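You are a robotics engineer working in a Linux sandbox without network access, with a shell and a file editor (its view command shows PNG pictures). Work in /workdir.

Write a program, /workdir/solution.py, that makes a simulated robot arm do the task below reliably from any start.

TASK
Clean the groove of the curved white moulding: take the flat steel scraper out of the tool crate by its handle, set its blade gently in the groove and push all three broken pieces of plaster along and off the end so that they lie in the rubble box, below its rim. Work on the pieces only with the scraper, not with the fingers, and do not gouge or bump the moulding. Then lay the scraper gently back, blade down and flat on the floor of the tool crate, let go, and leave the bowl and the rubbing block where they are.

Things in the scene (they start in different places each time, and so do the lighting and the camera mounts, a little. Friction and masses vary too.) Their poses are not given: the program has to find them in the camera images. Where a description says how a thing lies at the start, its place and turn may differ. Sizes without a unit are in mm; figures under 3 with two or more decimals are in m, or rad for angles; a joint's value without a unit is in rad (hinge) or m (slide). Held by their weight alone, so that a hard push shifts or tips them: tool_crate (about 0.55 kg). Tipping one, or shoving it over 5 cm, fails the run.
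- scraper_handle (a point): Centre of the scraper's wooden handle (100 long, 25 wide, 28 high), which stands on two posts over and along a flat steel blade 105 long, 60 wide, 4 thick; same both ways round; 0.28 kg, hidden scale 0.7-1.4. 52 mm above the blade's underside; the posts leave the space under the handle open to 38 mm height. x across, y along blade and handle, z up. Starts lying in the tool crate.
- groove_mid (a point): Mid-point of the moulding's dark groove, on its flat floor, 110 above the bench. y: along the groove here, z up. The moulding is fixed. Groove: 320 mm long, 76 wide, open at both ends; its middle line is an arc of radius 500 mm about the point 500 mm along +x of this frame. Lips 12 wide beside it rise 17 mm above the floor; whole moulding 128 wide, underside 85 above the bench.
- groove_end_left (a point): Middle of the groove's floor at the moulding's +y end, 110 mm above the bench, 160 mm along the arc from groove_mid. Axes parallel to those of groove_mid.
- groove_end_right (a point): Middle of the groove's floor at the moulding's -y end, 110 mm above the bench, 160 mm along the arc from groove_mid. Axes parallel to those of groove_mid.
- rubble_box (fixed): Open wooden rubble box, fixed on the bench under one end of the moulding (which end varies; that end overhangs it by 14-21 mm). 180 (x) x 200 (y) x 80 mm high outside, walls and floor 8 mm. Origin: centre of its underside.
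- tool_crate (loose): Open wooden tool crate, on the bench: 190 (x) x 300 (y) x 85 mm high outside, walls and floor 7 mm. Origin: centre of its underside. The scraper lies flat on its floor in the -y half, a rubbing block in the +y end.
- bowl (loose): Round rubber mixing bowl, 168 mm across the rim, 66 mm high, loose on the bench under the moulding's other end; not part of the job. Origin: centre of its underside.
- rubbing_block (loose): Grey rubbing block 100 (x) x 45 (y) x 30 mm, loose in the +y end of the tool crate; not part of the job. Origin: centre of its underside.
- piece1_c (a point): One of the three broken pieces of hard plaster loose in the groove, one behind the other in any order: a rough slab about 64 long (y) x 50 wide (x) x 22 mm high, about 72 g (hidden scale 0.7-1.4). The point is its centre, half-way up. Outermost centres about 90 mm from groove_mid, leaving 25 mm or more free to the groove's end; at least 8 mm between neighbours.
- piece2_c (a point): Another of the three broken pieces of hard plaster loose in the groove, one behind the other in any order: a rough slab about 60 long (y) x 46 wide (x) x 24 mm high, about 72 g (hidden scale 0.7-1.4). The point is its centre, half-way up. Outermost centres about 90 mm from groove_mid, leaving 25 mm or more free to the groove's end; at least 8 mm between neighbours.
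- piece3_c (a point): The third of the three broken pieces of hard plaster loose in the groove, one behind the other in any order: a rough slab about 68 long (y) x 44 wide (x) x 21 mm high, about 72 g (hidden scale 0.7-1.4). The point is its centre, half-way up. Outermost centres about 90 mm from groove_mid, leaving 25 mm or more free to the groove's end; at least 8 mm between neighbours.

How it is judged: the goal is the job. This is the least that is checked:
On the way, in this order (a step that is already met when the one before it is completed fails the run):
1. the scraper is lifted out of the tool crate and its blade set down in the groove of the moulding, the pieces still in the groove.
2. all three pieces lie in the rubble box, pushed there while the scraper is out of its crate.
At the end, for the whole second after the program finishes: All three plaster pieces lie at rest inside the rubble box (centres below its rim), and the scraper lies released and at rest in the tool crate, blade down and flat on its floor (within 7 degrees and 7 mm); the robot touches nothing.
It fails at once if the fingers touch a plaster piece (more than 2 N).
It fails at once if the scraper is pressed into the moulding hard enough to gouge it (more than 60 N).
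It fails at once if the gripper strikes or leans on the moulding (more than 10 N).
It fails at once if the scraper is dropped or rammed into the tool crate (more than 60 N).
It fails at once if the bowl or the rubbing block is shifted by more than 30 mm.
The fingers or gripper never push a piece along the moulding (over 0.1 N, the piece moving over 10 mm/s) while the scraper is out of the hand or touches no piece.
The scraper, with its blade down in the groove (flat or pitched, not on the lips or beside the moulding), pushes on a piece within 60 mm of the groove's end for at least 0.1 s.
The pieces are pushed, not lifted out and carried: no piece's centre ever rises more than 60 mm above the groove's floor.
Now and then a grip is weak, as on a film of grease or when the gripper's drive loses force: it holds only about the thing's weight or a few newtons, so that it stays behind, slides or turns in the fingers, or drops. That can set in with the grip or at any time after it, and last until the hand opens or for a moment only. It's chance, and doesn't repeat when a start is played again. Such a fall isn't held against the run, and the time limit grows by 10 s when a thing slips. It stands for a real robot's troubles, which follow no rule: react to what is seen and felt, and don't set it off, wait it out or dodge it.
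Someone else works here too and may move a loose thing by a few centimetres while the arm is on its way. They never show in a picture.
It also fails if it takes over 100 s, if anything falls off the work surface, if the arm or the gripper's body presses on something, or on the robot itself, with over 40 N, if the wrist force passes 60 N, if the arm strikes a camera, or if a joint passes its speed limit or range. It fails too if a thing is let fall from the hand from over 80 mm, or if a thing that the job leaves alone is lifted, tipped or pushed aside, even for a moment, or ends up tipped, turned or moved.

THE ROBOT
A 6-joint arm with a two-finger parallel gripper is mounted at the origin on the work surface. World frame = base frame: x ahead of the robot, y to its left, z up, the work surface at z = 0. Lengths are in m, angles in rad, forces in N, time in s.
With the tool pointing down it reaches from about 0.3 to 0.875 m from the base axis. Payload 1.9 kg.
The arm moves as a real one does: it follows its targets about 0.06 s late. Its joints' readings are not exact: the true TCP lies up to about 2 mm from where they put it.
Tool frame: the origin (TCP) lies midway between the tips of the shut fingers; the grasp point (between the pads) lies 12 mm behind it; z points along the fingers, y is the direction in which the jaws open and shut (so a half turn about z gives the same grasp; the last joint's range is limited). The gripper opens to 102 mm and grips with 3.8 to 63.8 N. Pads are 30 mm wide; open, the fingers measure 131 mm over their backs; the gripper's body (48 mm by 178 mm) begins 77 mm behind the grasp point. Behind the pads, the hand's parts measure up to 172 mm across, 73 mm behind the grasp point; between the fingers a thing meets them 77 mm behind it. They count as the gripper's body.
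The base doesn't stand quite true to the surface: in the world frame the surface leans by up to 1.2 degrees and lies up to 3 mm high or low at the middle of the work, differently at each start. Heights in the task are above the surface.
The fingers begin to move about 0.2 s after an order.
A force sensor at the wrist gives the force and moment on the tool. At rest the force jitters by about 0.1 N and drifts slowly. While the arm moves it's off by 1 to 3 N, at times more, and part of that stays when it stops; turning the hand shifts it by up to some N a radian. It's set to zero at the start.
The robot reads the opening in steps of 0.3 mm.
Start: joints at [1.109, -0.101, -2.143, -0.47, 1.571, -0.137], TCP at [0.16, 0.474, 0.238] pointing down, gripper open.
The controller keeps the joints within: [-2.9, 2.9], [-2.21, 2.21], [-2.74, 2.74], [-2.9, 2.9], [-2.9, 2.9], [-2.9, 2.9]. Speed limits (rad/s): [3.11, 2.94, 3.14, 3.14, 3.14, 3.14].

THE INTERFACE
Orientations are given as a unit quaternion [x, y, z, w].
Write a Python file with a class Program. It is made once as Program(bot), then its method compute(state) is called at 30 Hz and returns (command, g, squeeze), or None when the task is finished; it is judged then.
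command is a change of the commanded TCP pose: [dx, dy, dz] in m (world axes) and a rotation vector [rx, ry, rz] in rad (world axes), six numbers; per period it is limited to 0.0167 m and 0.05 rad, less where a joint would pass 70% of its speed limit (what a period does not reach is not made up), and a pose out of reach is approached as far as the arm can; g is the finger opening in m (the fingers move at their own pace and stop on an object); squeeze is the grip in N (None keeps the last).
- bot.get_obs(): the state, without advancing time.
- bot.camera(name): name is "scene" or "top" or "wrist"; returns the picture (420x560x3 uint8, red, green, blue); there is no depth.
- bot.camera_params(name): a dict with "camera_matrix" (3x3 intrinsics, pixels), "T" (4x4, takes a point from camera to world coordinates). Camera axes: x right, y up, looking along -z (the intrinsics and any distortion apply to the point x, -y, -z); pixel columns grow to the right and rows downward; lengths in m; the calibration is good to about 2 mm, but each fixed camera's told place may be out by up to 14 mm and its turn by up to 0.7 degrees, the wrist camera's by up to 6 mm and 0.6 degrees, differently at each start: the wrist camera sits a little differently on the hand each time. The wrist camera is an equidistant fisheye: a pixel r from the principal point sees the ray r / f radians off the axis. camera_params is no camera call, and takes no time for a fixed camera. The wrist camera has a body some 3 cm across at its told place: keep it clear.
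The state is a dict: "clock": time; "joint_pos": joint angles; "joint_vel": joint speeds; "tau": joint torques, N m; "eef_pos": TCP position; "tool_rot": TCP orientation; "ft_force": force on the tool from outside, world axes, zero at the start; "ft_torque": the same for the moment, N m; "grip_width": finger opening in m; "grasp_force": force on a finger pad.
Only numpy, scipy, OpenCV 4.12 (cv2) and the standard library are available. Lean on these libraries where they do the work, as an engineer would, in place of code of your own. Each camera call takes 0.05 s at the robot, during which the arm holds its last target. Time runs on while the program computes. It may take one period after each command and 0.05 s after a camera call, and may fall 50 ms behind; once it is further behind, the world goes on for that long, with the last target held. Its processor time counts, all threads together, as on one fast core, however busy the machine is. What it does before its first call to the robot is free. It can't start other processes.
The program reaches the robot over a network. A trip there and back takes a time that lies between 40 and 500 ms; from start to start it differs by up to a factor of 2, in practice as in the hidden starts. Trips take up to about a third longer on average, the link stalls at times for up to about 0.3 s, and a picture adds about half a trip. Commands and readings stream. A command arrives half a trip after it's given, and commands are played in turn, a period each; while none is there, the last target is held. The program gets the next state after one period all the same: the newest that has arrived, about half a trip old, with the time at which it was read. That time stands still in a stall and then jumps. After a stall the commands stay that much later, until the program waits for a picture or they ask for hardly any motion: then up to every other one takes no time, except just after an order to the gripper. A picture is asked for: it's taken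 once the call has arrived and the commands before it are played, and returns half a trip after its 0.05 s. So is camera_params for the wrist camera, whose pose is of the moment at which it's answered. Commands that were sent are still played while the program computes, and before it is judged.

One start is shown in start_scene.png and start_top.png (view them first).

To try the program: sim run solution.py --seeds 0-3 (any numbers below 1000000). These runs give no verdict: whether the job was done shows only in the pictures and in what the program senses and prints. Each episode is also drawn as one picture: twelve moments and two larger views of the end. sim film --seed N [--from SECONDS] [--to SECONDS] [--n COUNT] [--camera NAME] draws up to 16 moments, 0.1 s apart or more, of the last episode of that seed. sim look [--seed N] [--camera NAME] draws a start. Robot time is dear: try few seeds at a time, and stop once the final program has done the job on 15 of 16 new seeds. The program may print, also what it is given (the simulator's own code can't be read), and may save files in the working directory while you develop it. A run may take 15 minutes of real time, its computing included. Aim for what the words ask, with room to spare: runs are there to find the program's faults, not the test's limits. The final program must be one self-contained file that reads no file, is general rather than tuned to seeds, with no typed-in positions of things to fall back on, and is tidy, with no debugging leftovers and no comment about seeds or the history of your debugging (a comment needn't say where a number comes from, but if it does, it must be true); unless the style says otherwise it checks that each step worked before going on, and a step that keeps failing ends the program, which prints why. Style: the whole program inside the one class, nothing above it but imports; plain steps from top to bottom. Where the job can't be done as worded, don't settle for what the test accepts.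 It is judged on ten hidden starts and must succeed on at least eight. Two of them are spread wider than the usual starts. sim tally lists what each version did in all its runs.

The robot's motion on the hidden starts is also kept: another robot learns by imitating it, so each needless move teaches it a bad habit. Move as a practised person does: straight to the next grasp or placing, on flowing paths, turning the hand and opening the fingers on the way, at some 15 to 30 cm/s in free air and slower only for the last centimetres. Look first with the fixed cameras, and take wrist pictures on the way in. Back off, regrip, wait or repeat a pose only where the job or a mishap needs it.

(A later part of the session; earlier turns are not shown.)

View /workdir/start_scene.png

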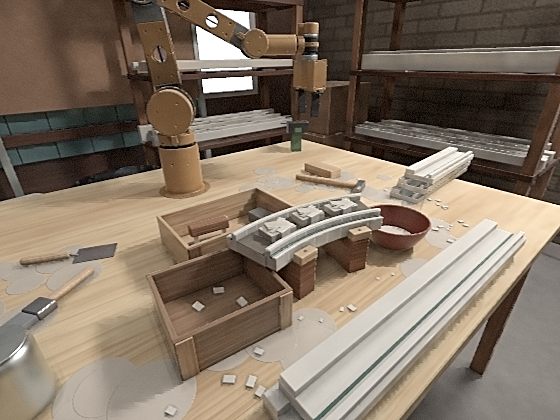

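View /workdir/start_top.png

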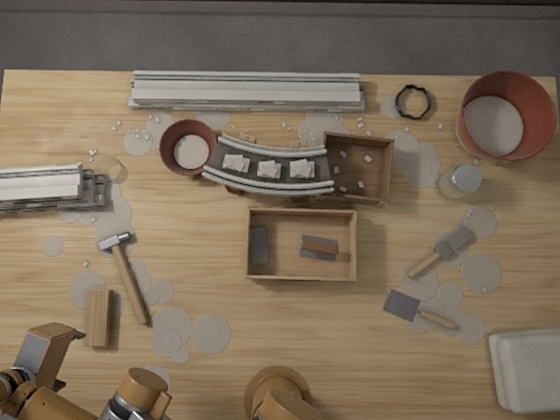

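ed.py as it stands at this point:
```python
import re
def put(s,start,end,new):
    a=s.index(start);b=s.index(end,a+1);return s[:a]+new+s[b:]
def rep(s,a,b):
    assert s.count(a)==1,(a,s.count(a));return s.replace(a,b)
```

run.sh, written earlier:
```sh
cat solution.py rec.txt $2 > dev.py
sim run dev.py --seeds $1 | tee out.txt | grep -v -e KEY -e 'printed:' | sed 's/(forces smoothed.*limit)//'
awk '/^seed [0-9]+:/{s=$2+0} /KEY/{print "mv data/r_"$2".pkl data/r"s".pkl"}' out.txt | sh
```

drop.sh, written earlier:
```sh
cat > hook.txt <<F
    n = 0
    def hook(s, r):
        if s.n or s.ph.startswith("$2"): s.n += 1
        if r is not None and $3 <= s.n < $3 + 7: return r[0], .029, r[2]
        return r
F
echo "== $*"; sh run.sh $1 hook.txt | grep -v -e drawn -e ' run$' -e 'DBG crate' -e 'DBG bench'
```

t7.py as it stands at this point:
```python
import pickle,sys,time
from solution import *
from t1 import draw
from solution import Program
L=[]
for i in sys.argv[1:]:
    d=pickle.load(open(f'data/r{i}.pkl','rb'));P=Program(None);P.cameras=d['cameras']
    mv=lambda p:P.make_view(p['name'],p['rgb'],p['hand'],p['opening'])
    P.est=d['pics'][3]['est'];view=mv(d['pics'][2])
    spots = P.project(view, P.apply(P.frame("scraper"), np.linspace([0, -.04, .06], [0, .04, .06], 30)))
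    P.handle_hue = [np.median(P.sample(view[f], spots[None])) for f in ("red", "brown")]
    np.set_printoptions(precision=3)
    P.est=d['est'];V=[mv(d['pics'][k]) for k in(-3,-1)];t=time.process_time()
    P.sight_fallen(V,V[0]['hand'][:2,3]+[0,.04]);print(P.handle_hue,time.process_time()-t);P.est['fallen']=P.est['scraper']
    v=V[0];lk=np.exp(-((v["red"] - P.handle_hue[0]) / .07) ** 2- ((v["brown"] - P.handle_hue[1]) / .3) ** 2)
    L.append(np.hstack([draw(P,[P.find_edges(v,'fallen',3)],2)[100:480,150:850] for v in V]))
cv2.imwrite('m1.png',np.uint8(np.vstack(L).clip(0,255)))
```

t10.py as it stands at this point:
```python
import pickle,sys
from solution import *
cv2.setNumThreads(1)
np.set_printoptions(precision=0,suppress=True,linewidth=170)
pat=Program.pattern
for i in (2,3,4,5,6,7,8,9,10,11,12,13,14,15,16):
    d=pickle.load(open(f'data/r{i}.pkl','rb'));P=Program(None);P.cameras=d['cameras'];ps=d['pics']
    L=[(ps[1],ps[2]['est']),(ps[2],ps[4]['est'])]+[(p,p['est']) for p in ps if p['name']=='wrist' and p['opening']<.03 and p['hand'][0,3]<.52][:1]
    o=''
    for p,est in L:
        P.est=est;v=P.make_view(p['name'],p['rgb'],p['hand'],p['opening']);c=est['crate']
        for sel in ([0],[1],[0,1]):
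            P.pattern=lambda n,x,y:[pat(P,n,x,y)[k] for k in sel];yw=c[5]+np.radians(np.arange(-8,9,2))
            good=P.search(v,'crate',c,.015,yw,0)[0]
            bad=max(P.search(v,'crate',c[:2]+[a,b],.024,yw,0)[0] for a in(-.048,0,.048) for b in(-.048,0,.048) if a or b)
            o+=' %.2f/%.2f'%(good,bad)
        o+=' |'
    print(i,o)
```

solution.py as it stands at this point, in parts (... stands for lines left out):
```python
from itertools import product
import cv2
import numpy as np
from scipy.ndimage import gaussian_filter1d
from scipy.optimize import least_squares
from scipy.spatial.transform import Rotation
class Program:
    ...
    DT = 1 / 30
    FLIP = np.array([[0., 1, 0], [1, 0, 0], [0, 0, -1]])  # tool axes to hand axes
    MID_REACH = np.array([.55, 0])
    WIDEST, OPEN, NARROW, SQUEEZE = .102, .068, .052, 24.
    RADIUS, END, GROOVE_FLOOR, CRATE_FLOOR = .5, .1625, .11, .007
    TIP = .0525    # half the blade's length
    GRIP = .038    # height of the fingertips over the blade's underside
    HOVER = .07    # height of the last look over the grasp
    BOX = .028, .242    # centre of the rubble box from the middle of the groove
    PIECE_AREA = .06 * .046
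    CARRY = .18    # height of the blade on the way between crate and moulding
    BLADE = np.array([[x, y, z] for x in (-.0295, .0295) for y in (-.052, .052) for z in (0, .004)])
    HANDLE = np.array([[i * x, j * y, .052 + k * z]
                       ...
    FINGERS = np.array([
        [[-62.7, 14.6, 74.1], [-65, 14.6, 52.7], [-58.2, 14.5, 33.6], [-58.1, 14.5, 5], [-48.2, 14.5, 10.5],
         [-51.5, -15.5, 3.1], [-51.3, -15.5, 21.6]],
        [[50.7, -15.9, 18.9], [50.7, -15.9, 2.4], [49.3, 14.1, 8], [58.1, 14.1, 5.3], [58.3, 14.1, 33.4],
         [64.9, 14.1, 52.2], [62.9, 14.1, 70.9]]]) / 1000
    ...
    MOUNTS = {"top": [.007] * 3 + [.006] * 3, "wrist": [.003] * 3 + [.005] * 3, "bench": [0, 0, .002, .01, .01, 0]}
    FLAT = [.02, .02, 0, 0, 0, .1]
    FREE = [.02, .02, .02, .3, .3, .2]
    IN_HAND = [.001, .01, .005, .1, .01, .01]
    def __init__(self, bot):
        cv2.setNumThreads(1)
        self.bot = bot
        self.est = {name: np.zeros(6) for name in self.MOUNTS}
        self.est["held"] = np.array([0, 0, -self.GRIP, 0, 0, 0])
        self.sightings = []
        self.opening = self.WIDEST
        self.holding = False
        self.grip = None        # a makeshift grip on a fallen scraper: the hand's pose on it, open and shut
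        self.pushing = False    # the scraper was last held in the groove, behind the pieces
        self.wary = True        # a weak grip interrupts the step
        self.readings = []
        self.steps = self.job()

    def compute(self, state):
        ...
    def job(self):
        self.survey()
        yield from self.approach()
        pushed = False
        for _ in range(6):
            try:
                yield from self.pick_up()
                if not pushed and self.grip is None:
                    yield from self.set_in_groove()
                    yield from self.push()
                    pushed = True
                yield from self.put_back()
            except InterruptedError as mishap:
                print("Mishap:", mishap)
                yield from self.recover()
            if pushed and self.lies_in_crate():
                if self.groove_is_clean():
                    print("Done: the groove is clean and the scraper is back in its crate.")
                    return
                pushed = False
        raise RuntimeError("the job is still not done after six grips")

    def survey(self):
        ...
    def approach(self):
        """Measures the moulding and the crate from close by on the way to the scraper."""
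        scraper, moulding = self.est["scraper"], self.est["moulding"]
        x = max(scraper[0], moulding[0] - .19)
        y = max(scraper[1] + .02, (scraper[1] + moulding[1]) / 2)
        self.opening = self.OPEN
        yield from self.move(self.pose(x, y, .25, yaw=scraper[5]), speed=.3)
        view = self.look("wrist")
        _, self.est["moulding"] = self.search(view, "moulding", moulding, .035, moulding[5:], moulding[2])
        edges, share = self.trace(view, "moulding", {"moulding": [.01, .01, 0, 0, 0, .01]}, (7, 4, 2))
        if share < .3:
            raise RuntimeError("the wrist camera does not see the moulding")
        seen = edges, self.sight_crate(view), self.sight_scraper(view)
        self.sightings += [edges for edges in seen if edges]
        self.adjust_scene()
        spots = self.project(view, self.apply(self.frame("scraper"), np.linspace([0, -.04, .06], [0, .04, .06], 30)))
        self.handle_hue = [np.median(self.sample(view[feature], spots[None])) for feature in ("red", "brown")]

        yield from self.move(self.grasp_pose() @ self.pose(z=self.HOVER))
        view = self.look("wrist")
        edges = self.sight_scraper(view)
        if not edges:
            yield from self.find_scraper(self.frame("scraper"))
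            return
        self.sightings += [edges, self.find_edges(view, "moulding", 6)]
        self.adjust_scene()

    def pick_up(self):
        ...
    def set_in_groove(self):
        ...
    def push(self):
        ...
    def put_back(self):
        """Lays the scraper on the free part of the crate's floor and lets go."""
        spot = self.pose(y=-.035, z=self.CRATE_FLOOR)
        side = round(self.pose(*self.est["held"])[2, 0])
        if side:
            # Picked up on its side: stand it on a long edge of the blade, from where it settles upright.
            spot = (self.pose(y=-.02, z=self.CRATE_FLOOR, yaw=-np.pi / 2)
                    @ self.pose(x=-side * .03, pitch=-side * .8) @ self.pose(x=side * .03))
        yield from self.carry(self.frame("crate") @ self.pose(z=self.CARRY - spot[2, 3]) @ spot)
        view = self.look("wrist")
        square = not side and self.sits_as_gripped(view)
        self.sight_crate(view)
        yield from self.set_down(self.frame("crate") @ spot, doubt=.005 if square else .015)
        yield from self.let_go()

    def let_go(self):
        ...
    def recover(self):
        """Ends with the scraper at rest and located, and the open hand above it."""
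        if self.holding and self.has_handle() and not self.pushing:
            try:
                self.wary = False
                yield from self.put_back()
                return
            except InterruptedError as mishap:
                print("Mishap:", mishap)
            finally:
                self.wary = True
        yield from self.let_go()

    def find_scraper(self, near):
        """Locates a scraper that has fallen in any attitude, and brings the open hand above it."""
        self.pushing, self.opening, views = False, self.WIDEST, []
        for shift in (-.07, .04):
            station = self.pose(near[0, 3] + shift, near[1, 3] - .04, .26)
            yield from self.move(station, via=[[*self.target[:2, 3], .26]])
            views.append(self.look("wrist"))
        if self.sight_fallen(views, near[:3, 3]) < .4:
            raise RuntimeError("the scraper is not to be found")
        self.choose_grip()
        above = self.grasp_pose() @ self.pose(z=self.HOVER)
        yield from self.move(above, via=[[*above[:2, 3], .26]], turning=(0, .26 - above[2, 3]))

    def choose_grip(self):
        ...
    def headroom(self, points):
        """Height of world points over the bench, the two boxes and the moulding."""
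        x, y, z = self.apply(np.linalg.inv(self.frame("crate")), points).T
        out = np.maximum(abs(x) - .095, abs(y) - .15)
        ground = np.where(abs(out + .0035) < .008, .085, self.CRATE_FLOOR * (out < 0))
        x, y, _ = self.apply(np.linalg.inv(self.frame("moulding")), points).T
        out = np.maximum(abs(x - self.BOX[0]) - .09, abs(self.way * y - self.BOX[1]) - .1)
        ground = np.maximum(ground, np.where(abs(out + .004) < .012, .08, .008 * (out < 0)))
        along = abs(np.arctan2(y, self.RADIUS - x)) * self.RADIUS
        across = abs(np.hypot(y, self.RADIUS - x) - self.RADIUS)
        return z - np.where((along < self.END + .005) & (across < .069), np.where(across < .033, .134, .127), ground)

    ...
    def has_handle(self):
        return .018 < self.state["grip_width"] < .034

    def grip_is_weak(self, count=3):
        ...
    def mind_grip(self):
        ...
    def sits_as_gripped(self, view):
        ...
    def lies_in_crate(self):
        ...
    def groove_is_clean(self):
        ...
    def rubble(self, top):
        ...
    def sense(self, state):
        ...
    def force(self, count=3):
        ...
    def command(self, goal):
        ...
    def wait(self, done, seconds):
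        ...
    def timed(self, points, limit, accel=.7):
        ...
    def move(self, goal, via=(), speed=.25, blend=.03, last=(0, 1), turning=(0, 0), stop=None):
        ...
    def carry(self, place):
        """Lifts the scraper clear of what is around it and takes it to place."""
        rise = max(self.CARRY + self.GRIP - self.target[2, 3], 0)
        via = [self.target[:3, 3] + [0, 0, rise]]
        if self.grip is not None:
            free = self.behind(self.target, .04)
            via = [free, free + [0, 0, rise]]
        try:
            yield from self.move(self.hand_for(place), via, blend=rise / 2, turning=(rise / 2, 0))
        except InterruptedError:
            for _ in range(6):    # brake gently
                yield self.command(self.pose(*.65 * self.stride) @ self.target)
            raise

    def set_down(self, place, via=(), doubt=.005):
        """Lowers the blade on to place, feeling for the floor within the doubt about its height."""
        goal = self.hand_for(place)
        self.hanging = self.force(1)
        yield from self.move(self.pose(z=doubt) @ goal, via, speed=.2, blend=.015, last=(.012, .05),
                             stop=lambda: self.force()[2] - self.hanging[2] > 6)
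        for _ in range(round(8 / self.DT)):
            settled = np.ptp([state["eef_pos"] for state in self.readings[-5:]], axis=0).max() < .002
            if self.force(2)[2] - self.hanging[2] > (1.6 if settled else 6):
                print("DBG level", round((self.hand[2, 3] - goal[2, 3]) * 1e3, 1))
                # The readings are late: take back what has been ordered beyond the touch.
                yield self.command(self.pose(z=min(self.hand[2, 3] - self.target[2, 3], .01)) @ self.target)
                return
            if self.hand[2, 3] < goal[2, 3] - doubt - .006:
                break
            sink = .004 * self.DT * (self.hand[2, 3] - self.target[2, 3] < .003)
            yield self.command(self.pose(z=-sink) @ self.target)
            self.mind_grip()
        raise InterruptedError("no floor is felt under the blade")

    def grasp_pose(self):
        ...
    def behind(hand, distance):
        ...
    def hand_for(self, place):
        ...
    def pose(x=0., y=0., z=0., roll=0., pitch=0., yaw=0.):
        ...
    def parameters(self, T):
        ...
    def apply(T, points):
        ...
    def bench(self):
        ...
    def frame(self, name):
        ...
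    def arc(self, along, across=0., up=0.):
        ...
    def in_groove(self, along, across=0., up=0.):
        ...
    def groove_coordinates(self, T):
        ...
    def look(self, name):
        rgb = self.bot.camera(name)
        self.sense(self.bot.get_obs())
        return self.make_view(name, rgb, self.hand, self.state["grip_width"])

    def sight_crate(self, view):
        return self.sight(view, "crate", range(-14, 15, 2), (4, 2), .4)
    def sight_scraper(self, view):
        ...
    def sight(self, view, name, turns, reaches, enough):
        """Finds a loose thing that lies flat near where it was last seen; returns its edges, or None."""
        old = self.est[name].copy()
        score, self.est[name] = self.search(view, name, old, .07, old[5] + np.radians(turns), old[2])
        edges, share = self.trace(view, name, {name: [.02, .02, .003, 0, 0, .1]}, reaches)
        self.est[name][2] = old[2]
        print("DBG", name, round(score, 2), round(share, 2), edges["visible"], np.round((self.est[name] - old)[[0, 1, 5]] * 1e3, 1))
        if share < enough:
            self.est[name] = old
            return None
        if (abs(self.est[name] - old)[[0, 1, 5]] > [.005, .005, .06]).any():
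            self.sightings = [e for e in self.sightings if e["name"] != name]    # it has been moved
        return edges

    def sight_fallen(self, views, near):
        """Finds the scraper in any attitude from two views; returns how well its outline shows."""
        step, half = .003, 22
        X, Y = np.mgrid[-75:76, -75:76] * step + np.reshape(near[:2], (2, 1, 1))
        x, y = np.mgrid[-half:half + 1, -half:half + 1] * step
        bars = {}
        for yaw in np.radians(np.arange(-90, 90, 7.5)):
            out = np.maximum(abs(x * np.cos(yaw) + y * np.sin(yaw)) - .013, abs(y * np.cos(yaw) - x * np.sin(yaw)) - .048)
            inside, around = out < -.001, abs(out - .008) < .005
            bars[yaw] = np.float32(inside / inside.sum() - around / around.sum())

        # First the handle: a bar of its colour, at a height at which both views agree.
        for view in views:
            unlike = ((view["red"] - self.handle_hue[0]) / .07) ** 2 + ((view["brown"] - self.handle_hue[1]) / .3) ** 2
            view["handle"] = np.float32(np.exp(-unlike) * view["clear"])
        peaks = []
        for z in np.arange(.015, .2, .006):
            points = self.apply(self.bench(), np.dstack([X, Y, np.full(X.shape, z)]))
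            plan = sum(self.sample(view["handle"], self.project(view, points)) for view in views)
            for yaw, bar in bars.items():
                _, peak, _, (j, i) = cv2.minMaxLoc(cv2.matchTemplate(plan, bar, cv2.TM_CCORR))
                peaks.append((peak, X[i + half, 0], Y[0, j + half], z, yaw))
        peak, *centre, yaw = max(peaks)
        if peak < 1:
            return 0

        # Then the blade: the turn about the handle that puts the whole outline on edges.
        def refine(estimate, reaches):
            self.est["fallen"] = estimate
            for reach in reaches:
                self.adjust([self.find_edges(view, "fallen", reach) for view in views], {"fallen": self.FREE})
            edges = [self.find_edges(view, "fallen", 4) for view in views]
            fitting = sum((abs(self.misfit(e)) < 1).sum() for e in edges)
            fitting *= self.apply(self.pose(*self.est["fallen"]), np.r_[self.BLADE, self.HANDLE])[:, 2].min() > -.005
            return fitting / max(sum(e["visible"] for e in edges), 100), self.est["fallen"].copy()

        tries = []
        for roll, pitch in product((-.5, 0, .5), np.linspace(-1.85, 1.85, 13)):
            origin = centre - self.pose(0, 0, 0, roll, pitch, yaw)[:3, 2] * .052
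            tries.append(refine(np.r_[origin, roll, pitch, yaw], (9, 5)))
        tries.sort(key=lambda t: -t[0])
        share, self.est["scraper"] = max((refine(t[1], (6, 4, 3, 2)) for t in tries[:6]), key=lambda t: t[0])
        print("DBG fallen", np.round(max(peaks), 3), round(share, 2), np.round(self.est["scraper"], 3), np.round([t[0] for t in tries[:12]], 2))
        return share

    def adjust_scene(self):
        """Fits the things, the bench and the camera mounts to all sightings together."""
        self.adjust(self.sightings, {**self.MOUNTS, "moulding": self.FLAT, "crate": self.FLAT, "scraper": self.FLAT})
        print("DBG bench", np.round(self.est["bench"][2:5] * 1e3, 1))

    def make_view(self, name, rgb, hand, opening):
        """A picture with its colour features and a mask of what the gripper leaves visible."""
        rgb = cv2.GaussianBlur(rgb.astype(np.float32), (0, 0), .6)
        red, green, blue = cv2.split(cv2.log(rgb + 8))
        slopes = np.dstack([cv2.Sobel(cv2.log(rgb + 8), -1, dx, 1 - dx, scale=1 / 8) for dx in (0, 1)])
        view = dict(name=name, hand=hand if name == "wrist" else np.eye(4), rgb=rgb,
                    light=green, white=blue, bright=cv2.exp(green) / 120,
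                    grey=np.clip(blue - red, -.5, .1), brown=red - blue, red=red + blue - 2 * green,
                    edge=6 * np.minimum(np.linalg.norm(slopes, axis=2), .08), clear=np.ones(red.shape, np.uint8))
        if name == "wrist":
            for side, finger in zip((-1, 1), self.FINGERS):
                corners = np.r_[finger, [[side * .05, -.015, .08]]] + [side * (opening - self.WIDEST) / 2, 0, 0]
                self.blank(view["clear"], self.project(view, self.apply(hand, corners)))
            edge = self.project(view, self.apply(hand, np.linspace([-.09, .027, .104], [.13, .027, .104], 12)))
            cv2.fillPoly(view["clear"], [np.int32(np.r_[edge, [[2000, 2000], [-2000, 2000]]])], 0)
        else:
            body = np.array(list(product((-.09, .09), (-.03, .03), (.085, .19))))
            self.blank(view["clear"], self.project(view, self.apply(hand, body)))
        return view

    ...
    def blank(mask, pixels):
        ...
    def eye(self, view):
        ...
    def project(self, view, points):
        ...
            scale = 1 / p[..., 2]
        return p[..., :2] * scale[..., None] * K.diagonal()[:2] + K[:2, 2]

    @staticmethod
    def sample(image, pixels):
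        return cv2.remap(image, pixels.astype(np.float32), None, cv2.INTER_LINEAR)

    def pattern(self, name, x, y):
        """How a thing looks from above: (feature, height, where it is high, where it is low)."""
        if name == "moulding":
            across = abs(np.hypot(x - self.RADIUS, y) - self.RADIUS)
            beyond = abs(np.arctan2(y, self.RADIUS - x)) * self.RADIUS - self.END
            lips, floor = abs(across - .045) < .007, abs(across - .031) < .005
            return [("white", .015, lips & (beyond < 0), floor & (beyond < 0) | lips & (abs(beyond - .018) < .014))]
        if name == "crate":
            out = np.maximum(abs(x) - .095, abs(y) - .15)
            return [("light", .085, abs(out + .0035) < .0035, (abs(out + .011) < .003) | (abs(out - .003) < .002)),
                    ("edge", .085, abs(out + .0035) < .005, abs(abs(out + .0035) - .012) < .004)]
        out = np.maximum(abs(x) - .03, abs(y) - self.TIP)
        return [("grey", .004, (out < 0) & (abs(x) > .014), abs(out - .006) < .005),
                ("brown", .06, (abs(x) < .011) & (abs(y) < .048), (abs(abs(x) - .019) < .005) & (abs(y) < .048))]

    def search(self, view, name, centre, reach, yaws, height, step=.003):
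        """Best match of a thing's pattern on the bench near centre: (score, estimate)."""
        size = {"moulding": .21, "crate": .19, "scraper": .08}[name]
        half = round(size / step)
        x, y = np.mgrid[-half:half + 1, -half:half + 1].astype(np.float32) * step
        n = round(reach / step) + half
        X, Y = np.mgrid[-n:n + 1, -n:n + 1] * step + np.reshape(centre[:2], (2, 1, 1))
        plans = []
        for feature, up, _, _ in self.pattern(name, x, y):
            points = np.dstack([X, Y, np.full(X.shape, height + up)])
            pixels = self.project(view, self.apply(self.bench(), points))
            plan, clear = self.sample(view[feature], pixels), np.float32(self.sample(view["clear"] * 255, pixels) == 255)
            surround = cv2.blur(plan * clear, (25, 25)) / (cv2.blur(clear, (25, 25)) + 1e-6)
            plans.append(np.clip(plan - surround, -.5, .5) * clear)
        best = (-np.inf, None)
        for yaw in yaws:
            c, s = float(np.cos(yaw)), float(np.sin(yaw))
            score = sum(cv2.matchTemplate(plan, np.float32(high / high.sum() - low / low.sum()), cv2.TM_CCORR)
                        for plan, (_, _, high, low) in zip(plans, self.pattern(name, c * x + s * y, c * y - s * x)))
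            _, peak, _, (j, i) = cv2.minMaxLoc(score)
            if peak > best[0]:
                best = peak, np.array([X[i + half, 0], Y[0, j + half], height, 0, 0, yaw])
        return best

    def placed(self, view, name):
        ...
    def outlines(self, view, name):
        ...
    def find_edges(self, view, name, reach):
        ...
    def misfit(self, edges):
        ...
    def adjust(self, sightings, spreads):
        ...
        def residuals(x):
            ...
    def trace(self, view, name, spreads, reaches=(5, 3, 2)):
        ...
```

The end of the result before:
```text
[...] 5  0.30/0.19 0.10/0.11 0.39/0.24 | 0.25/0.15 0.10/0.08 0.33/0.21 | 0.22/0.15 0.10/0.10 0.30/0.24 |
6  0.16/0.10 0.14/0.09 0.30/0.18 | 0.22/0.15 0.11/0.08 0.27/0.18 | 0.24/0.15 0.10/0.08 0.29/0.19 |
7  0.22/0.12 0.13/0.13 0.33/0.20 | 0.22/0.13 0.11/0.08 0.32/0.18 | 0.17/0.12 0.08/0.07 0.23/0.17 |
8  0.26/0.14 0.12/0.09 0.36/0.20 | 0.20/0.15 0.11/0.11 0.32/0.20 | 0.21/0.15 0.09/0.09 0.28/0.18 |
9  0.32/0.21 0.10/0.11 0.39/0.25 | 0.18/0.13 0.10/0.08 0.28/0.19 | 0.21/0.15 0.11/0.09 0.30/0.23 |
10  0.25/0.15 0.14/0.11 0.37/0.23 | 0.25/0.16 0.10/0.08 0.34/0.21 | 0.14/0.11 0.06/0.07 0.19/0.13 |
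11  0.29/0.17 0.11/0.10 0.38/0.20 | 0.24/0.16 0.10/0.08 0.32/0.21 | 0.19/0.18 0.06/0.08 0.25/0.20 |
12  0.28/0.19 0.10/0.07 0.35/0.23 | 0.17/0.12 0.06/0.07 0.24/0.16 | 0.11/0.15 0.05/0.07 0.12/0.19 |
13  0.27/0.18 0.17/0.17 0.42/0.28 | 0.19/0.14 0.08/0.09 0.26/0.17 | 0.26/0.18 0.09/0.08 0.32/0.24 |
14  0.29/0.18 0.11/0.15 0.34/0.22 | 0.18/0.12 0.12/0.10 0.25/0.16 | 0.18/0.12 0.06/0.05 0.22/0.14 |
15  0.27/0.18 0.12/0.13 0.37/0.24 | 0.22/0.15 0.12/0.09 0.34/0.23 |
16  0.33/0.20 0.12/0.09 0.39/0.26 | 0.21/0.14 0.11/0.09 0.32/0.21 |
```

```bash
cd /workdir; python3 - <<'E'
from ed import *
s=open('solution.py').read()
s=put(s,'        slopes = np.dstack','        view = dict(name','')
s=rep(s,'edge=6 * np.minimum(np.linalg.norm(slopes, axis=2), .08), ','')
s=put(s,'            return [("light", .085','        out = np.maximum(abs(x) - .03,','''            rim, flanks = abs(out + .0035) < .0035, (abs(out + .011) < .003) | (abs(out - .003) < .002)
            block_end = (out < -.007) & (y > .06)
            return [("light", .085, rim, flanks), ("grey", .03, block_end, (abs(x) < .09) & (abs(y - .157) < .012))]
''')
s=rep(s,'''        self.sight_crate(view)
        yield from self.set_down''','''        self.blank(view["clear"], self.project(view, self.apply(self.placed(view, "held"), np.r_[self.BLADE, self.HANDLE])))
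        self.sight_crate(view)
        yield from self.set_down''')
s=rep(s,'''        self.sense(self.bot.get_obs())
''','''        self.sense(self.bot.get_obs())
        astray = self.parameters(np.linalg.inv(self.target) @ self.hand)
        if (abs(astray) > [.004] * 3 + [.015] * 3).any():
            self.target = self.hand    # the controller has cut some commands short
''')
s=rep(s,'< self.state["grip_width"] < .034','< self.state["grip_width"] < .04')
s=rep(s,'via, blend=rise / 2, turning=(rise / 2, 0))','via, .25 if self.grip is None else .15, rise / 2, turning=(rise / 2, 0))')
s=rep(s,'''            yield from self.move(station, via=[[*self.target[:2, 3], .26]])''','''            yield from self.move(station, via=[[*self.target[:2, 3], .26]], speed=.2)''')
s=rep(s,'''via=[[*above[:2, 3], .26]], turning''','''via=[[*above[:2, 3], .26]], speed=.15, turning''')
s=put(s,'            fitting = sum(','        tries = []\n        for roll','''            share = sum((abs(self.misfit(e)) < 1).sum() for e in edges) / max(sum(e["visible"] for e in edges), 100)
            posts = np.mean([self.posts_show(view, self.frame("fallen")) for view in views])
            lowest = self.headroom(self.apply(self.frame("fallen"), np.array([[0, 0, .002], [0, 0, .052]]))).min()
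            return (share + .3 * posts) * (1 if lowest > -.008 else .7), self.est["fallen"].copy()

''')
s=rep(s,'''    def adjust_scene(self):''','''    def posts_show(self, view, scraper):
        """From 0 to 1, how much greyer the places of the two steel posts are than what lies beside them."""
        points = np.array([[[0, end * (.036 + beside), z] for end in (-1, 1) for z in np.linspace(.01, .032, 6)]
                           for beside in (0, -.012, .012)])
        post, *beside = self.sample(view["grey"], self.project(view, self.apply(scraper, points)))
        return np.clip((post - np.max(beside, 0)) / .08, 0, 1).mean()

    def adjust_scene(self):''')
open('solution.py','w').write(s)
E
sed -i 's/for sel in (\[0\],\[1\],\[0,1\])/for sel in ([0],[0,1])/; s/;c=est\[.crate.\]/;c=est["crate"]\n        if p["opening"]<.03: P.blank(v["clear"],P.project(v,P.apply(P.placed(v,"held"),np.r_[P.BLADE,P.HANDLE])))/' t10.py; OMP_NUM_THREADS=1 python3 t10.py
python3 - <<'E'
s=open('t7.py').read()
s=s.replace("for i in sys.argv[1:]:\n","for i in sys.argv[1:]:\n    i,n=(i.split(':')+[0])[:2];n=int(n)\n").replace("V=[mv(d['pics'][k]) for k in(-3,-1)]","P.way=d['way'];W=[p for p in d['pics'][3:] if p['opening']>.09][2*n:2*n+2];P.est=W[0]['est'];V=[mv(p) for p in W]")
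open('t7.py','w').write(s)
E
OMP_NUM_THREADS=1 python3 t7.py 10:0 10:1 12:0 12:2 13 15:0 15:1
```

View /workdir/m1.png

```text
2  0.29/0.19 0.33/0.21 | 0.21/0.14 0.28/0.20 | 0.22/0.13 0.31/0.21 |
3  0.31/0.20 0.31/0.26 | 0.22/0.15 0.28/0.20 | 0.23/0.14 0.29/0.20 |
4  0.26/0.17 0.26/0.22 | 0.21/0.15 0.27/0.16 | 0.20/0.13 0.27/0.19 |
5  0.30/0.19 0.31/0.22 | 0.25/0.15 0.31/0.16 | 0.22/0.15 0.28/0.15 |
6  0.16/0.10 0.19/0.11 | 0.22/0.15 0.30/0.19 | 0.23/0.15 0.33/0.19 |
7  0.22/0.12 0.25/0.15 | 0.22/0.13 0.30/0.17 | 0.17/0.12 0.28/0.18 |
8  0.26/0.14 0.27/0.16 | 0.20/0.15 0.26/0.17 | 0.21/0.15 0.31/0.21 |
9  0.32/0.21 0.32/0.29 | 0.18/0.13 0.23/0.15 | 0.21/0.15 0.26/0.20 |
10  0.25/0.15 0.27/0.15 | 0.25/0.16 0.32/0.19 | 0.11/0.09 0.12/0.12 |
11  0.29/0.17 0.30/0.21 | 0.24/0.16 0.31/0.23 | 0.19/0.17 0.27/0.25 |
12  0.28/0.19 0.26/0.27 | 0.17/0.12 0.23/0.16 | 0.11/0.15 0.26/0.21 |
13  0.27/0.18 0.30/0.22 | 0.19/0.14 0.26/0.19 | 0.26/0.18 0.31/0.21 |
14  0.29/0.18 0.30/0.22 | 0.18/0.12 0.22/0.12 | 0.18/0.12 0.24/0.14 |
15  0.27/0.18 0.30/0.21 | 0.22/0.15 0.27/0.16 |
16  0.33/0.20 0.36/0.23 | 0.21/0.14 0.29/0.17 |
DBG fallen [ 1.321  0.427  0.107  0.027 -0.131] 0.81 [ 0.478  0.101  0.03   0.019 -1.766 -0.147] [0.76 0.66 0.48 0.46 0.45 0.45 0.44 0.43 0.4  0.39 0.38 0.37]
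[np.float32(0.07029183), np.float32(0.41165048)] 1.504243378
DBG fallen [ 1.476  0.441  0.105  0.021 -0.131] 0.86 [ 0.492  0.101  0.029 -0.039 -1.832 -0.079] [0.82 0.79 0.48 0.44 0.44 0.43 0.43 0.42 0.42 0.42 0.37 0.36]
[np.float32(0.07029183), np.float32(0.41165048)] 1.458938453
DBG fallen [1.484 0.5   0.062 0.111 0.   ] 0.88 [ 0.528  0.063  0.057  0.001 -0.604  0.058] [0.9  0.84 0.68 0.68 0.66 0.61 0.4  0.37 0.36 0.34 0.34 0.33]
[np.float32(0.07100307), np.float32(0.48781866)] 1.479223358
DBG fallen [ 1.252  0.421 -0.181  0.075  0.   ] 0.58 [ 0.425 -0.22   0.043 -0.912 -0.016  0.078] [0.56 0.55 0.42 0.36 0.35 0.32 0.31 0.3  0.29 0.29 0.26 0.26]
[np.float32(0.07100307), np.float32(0.48781866)] 1.5577022169999992
DBG fallen [ 1.451  0.708  0.289  0.063 -0.785] 0.71 [ 0.696  0.279  0.016 -0.327  0.032 -0.746] [0.72 0.62 0.43 0.41 0.4  0.37 0.37 0.32 0.31 0.3  0.28 0.25]
[np.float32(0.06518108), np.float32(0.4039888)] 1.4898638269999998
[np.float32(0.07452244), np.float32(0.4328577)] 0.18971277600000036
DBG fallen [ 1.564  0.682  0.081  0.141 -0.393] 0.92 [ 0.636  0.104  0.136 -0.006  1.648 -0.439] [0.95 0.8  0.53 0.45 0.4  0.36 0.34 0.34 0.33 0.33 0.32 0.31]
[np.float32(0.07452244), np.float32(0.4328577)] 1.463456085999999
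```

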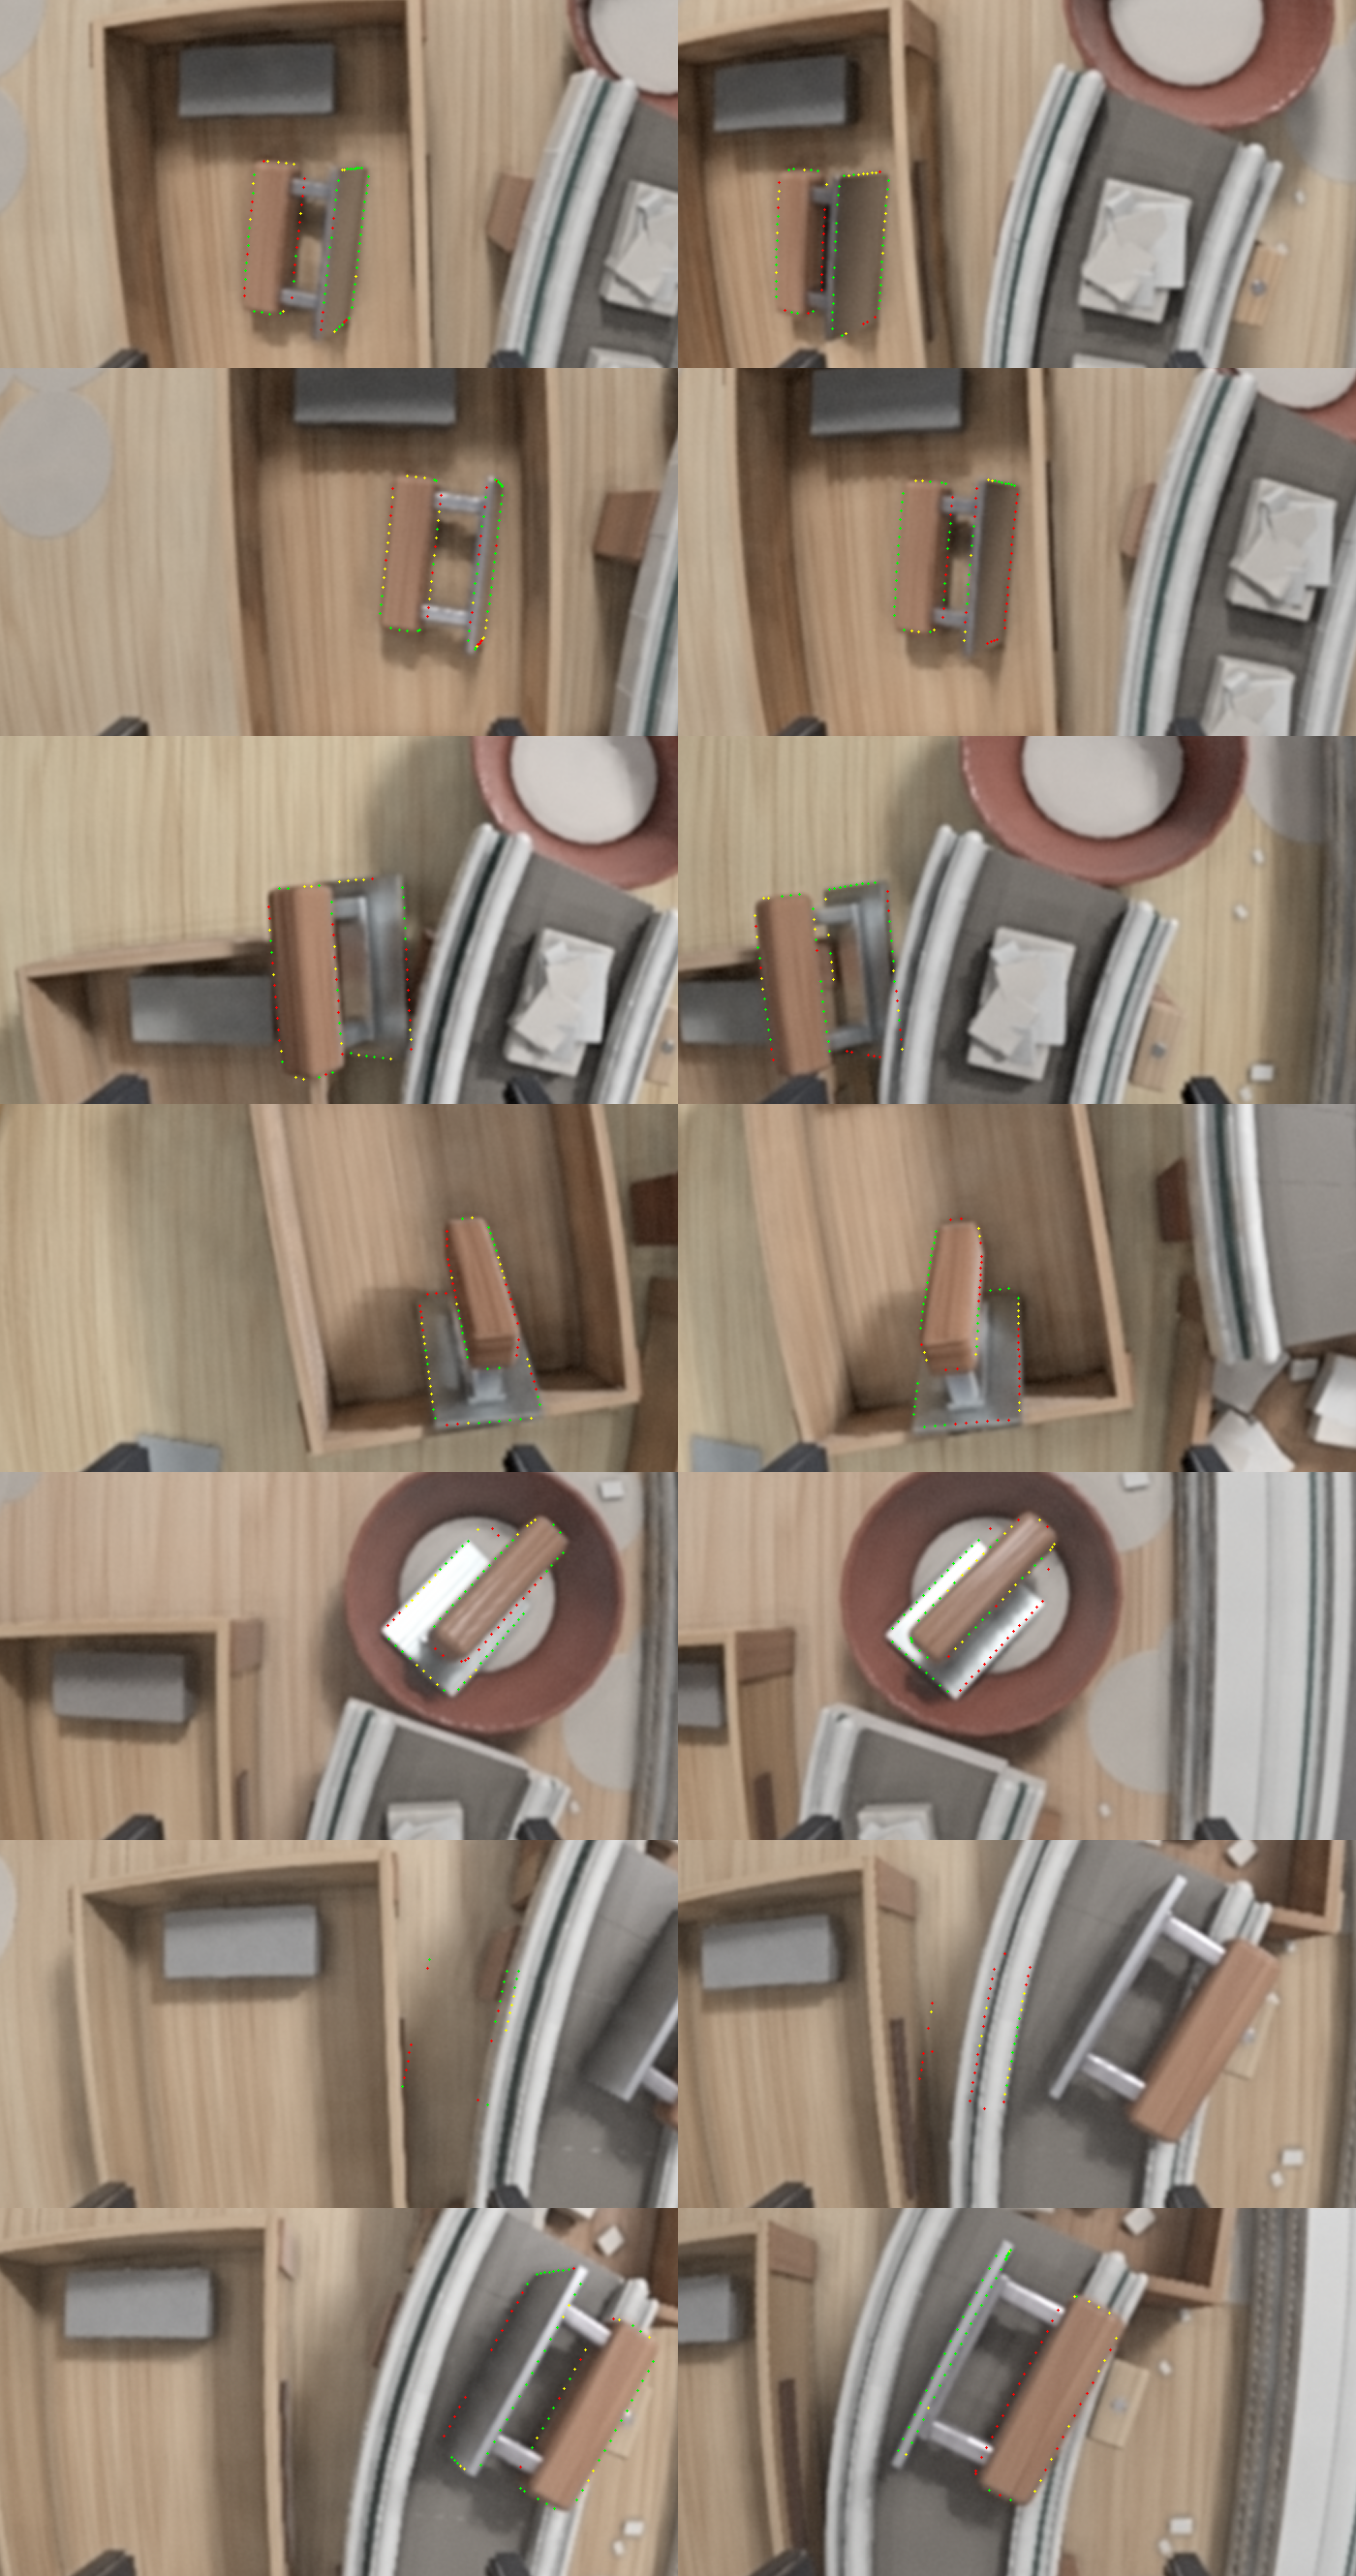

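```bash
cd /workdir; python3 - <<'E'
from ed import *
import re
s=open('solution.py').read()
s=s.replace('self.pattern(name,','self.pattern(view, name,').replace('def pattern(self, name,','def pattern(self, view, name,')
s=put(s,'            block_end = ','        out = np.maximum(abs(x) - .03,','''            block = "grey", .03, (out < -.007) & (y > .06), (abs(x) < .09) & (abs(y - .157) < .012)
            return [("light", .085, rim, flanks)] + [block] * (view["name"] == "wrist")
''')
s=put(s,'        score, self.est[name] = self.search(view, name, old','        edges, share = self.trace(view, name','''        stayed, moved = (self.search(view, name, old, reach, old[5] + np.radians(turns), old[2]) for reach in (.012, .07))
        score, self.est[name] = moved if moved[0] > 1.2 * stayed[0] else stayed
''')
s=rep(s,'''        seen = edges,''','''        for name in ("crate", "scraper"):    # the top camera's error is much the same for all three
            self.est[name][:2] += self.est["moulding"][:2] - moulding[:2]
        seen = edges,''')
s=rep(s,'        pushed = False\n        for _','        for _')
s=re.sub(r'(?<![.\w])pushed(?= =| and)','self.pushed',s)
s=rep(s,'        self.wary = True  ','        self.pushed = False     # the blade has been through the whole groove\n        self.wary = True  ')
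s=rep(s,'''        return z - np.where((along < self.END + .005) & (across < .069), np.where(across < .033, .134, .127), ground)''','''        top = self.GROOVE_FLOOR + np.where(across > .033, .017, 0 if self.pushed else .024)
        return z - np.where((along < self.END + .005) & (across < .069), top, ground)''')
s=put(s,'        yield from self.move(self.pose(z=doubt)','        for _ in range(round(8','''        arrived = yield from self.move(self.pose(z=doubt) @ goal, via, speed=.2, blend=.015, last=(.012, .05),
                                       stop=lambda: self.force()[2] - self.hanging[2] > 6)
        if not arrived:
            yield from self.move(self.pose(z=.005) @ self.hand)
            raise InterruptedError("the blade met something on the way down")
''')
open('solution.py','w').write(s)
E
sh drop.sh 15 put_back/carry 14;  sh run.sh 20-27 | grep -v -e drawn -e bench
```

```text
== 15 put_back/carry 14
seed 15: ran (56.08 s, 3.94 s of it while the program computed)
  peaks : {'wrist_N': 46.1, 'joint_speed': 0.38}
    DBG scraper 0.52 0.94 85 [  2.   -2.  -27.4]
    DBG scraper 0.49 0.92 85 [ 1.8  1.  -4.2]
    DBG held 0.8536585365853658 [ -0.5   2.1 -38.9  27.3   4.3   1.1]
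    DBG level -2.8
    Mishap: the grip has gone weak
    Mishap: the scraper has left the fingers
    DBG scraper 0.17 0.37 76 [-16.2 -60.8 156.8]
    DBG fallen [ 1.529  0.689  0.076  0.141 -0.524] 0.79 [ 0.649  0.101  0.12   0.06   1.525 -0.456] [0.53 0.52 0.51 0.51 0.47 0.45 0.43 0.4  0.4  0.35 0.35 0.34]
    DBG level -12.4
    DBG scraper 0.1 0.37 71 [-13.1  20.9 -20.2]
    DBG fallen [1.635 0.405 0.019 0.057 1.309] 0.94 [ 0.407  0.019  0.008 -0.049 -0.007  1.296] [0.95 0.92 0.91 0.79 0.75 0.74 0.74 0.72 0.65 0.38 0.37 0.35]
    DBG groove 0 rubble 5661
    Done: the groove is clean and the scraper is back in its crate.
seed 20: ran (28.85 s, 0.65 s of it while the program computed)
  peaks : {'wrist_N': 16.67, 'joint_speed': 0.37}
    DBG crate 0.27 0.83 53 [ 3.  -2.4 29.4]
    DBG scraper 0.51 0.88 85 [ 1.1  0.6 24.6]
    DBG scraper 0.53 0.83 86 [2.1 0.6 1.5]
    DBG held 0.7073170731707317 [ -0.6  -0.5 -39.8   5.6   4.2   0.5]
    DBG level -2.9
    DBG held 0.8809523809523809 [ -0.6   0.6 -42.7  30.7  -2.6  -1. ]
    DBG crate 0.26 0.88 49 [-0.5 -0.  -4.9]
    DBG level -0.3
    DBG scraper 0.52 0.91 86 [-2.5 -0.1 -4. ]
    DBG groove 0 rubble 6912
    Done: the groove is clean and the scraper is back in its crate.
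seed 21: ran (26.84 s, 0.68 s of it while the program computed)
  peaks : {'wrist_N': 14.15, 'joint_speed': 0.38}
    DBG crate 0.16 0.95 39 [ -1.6 -11.5  16.1]
    DBG scraper 0.52 0.87 85 [  1.4 -12.9  38.7]
    DBG scraper 0.55 0.87 85 [ 0.6  0.6 -3.7]
    DBG held 0.8571428571428571 [ -0.7   1.8 -37.4  15.    8.1   2.2]
    DBG level 1.6
    DBG held 0.975609756097561 [ -0.2   1.  -39.2   1.8  -8.2   2.8]
    DBG crate 0.26 0.84 49 [-2.5 -1.9 -1.6]
    DBG level 0.5
    DBG scraper 0.55 0.96 85 [-1.5  1.   2.3]
    DBG groove 0 rubble 6246
    Done: the groove is clean and the scraper is back in its crate.
seed 22: ran (27.83 s, 0.68 s of it while the program computed)
  peaks : {'wrist_N': 15.22, 'joint_speed': 0.38}
    DBG crate 0.3 0.73 59 [-2.3 -3.4  8.4]
    DBG scraper 0.67 0.97 86 [-1.6  1.4 10.7]
    DBG scraper 0.59 0.9 86 [ 1.5 -0.9 -7.1]
    DBG held 0.8837209302325582 [ -0.7   0.7 -39.1   3.2  10.8   1.4]
    DBG level -2.2
    DBG held 0.9523809523809523 [ -0.5   0.6 -39.3   8.4   5.1  -1.7]
    DBG crate 0.26 0.72 50 [-0.4 -1.  -0.8]
    DBG level -0.0
    DBG scraper 0.59 0.79 86 [-2.1  0.5  2.6]
    DBG groove 0 rubble 5481
    Done: the groove is clean and the scraper is back in its crate.
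seed 23: ran (26.05 s, 0.7 s of it while the program computed)
  peaks : {'wrist_N': 14.61, 'joint_speed': 0.38}
    DBG crate 0.22 0.69 45 [ -5.8 -39.  -29. ]
    DBG scraper 0.59 0.91 86 [ -2.8 -24.  -10.6]
    DBG scraper 0.59 0.93 85 [1.4 1.1 0.5]
    DBG held 0.813953488372093 [ -0.2   1.3 -40.9   5.1   2.6  -1.1]
    DBG level 0.3
    DBG held 0.9545454545454546 [ -0.2   1.7 -42.6   2.7  -2.6  -1.2]
    DBG crate 0.25 0.82 50 [-1.6  2.6  9.8]
    DBG level 5.3
    DBG scraper 0.57 0.88 85 [-2.   1.3 -1.3]
    DBG groove 0 rubble 5103
    Done: the groove is clean and the scraper is back in its crate.
seed 24: ran (27.17 s, 0.66 s of it while the program computed)
  peaks : {'wrist_N': 12.84, 'joint_speed': 0.37}
    DBG crate 0.19 1.0 35 [-2.1 -4.1  3.9]
    DBG scraper 0.62 0.91 85 [ 0.5 -2.5 19.6]
    DBG scraper 0.58 0.93 83 [ 1.3  0.4 -0.5]
    DBG held 0.8918918918918919 [ -0.8   0.2 -40.2  30.8   8.3   2.7]
    DBG level 4.4
    DBG held 0.9487179487179487 [ -0.8   0.2 -41.8  33.7   1.4   2.6]
    DBG crate 0.24 1.0 45 [-3.3  0.6 -1.9]
    DBG level 0.6
    DBG scraper 0.57 0.92 83 [-2.4  0.9 11.8]
    DBG groove 0 rubble 5337
    Done: the groove is clean and the scraper is back in its crate.
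seed 25: ran (28.13 s, 0.66 s of it while the program computed)
  peaks : {'wrist_N': 9.42, 'joint_speed': 0.38}
    DBG crate 0.26 0.7 54 [ -2.1 -12.4  -2.4]
    DBG scraper 0.63 0.91 85 [-2.7  1.9 12.8]
    DBG scraper 0.56 0.91 85 [ 2.2 -0.8  5.8]
    DBG held 0.926829268292683 [ -1.4   2.1 -37.2  51.4   8.6  -0.3]
    DBG level -6.0
    DBG held 0.9473684210526315 [ -0.8   1.4 -36.9  37.5   4.    2.1]
    DBG crate 0.31 0.61 49 [-2.9 -1.3 -1.8]
    DBG level 0.8
    DBG scraper 0.57 0.75 85 [-2.5  1.5  5. ]
    DBG groove 0 rubble 5976
    Done: the groove is clean and the scraper is back in its crate.
seed 26: ran (27.62 s, 0.65 s of it while the program computed)
  peaks : {'wrist_N': 14.36, 'joint_speed': 0.35}
    DBG crate 0.22 1.0 38 [ 1.6 -3.2 20.8]
    DBG scraper 0.57 0.89 85 [ 2.3 -5.2 27.6]
    DBG scraper 0.57 0.89 85 [ 1.9  1.  -0. ]
    DBG held 0.9534883720930233 [ -0.2   1.4 -39.2   3.7   4.3  -0.5]
    DBG level 0.4
    DBG held 0.9523809523809523 [ -0.5  -2.4 -43.4   0.1  -0.5   2.3]
    DBG crate 0.29 0.94 50 [-1.4  0.4 -0.5]
    DBG level 2.4
    DBG scraper 0.57 0.88 85 [-2.5 -1.6  1.7]
    DBG groove 0 rubble 5706
    Done: the groove is clean and the scraper is back in its crate.
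seed 27: ran (25.99 s, 0.69 s of it while the program computed)
  peaks : {'wrist_N': 13.67, 'joint_speed': 0.38}
    DBG crate 0.41 0.96 55 [0.5 5.4 2.7]
    DBG scraper 0.6 0.92 86 [0.2 5.7 4.5]
    DBG scraper 0.59 0.97 86 [ 1.1  0.  -2.6]
    DBG held 0.9024390243902439 [ -0.6  -0.6 -37.5  -6.4   9.4  -0.4]
    DBG level 1.0
    DBG held 0.975609756097561 [ -0.2  -0.  -38.2   5.    0.9  -0. ]
    DBG crate 0.31 0.9 49 [-0.4 -0.9 -3.3]
    DBG level 0.2
    DBG scraper 0.57 0.99 86 [-1.8 -0.3  4.7]
    DBG groove 0 rubble 7245
    Done: the groove is clean and the scraper is back in its crate.
8 run
```

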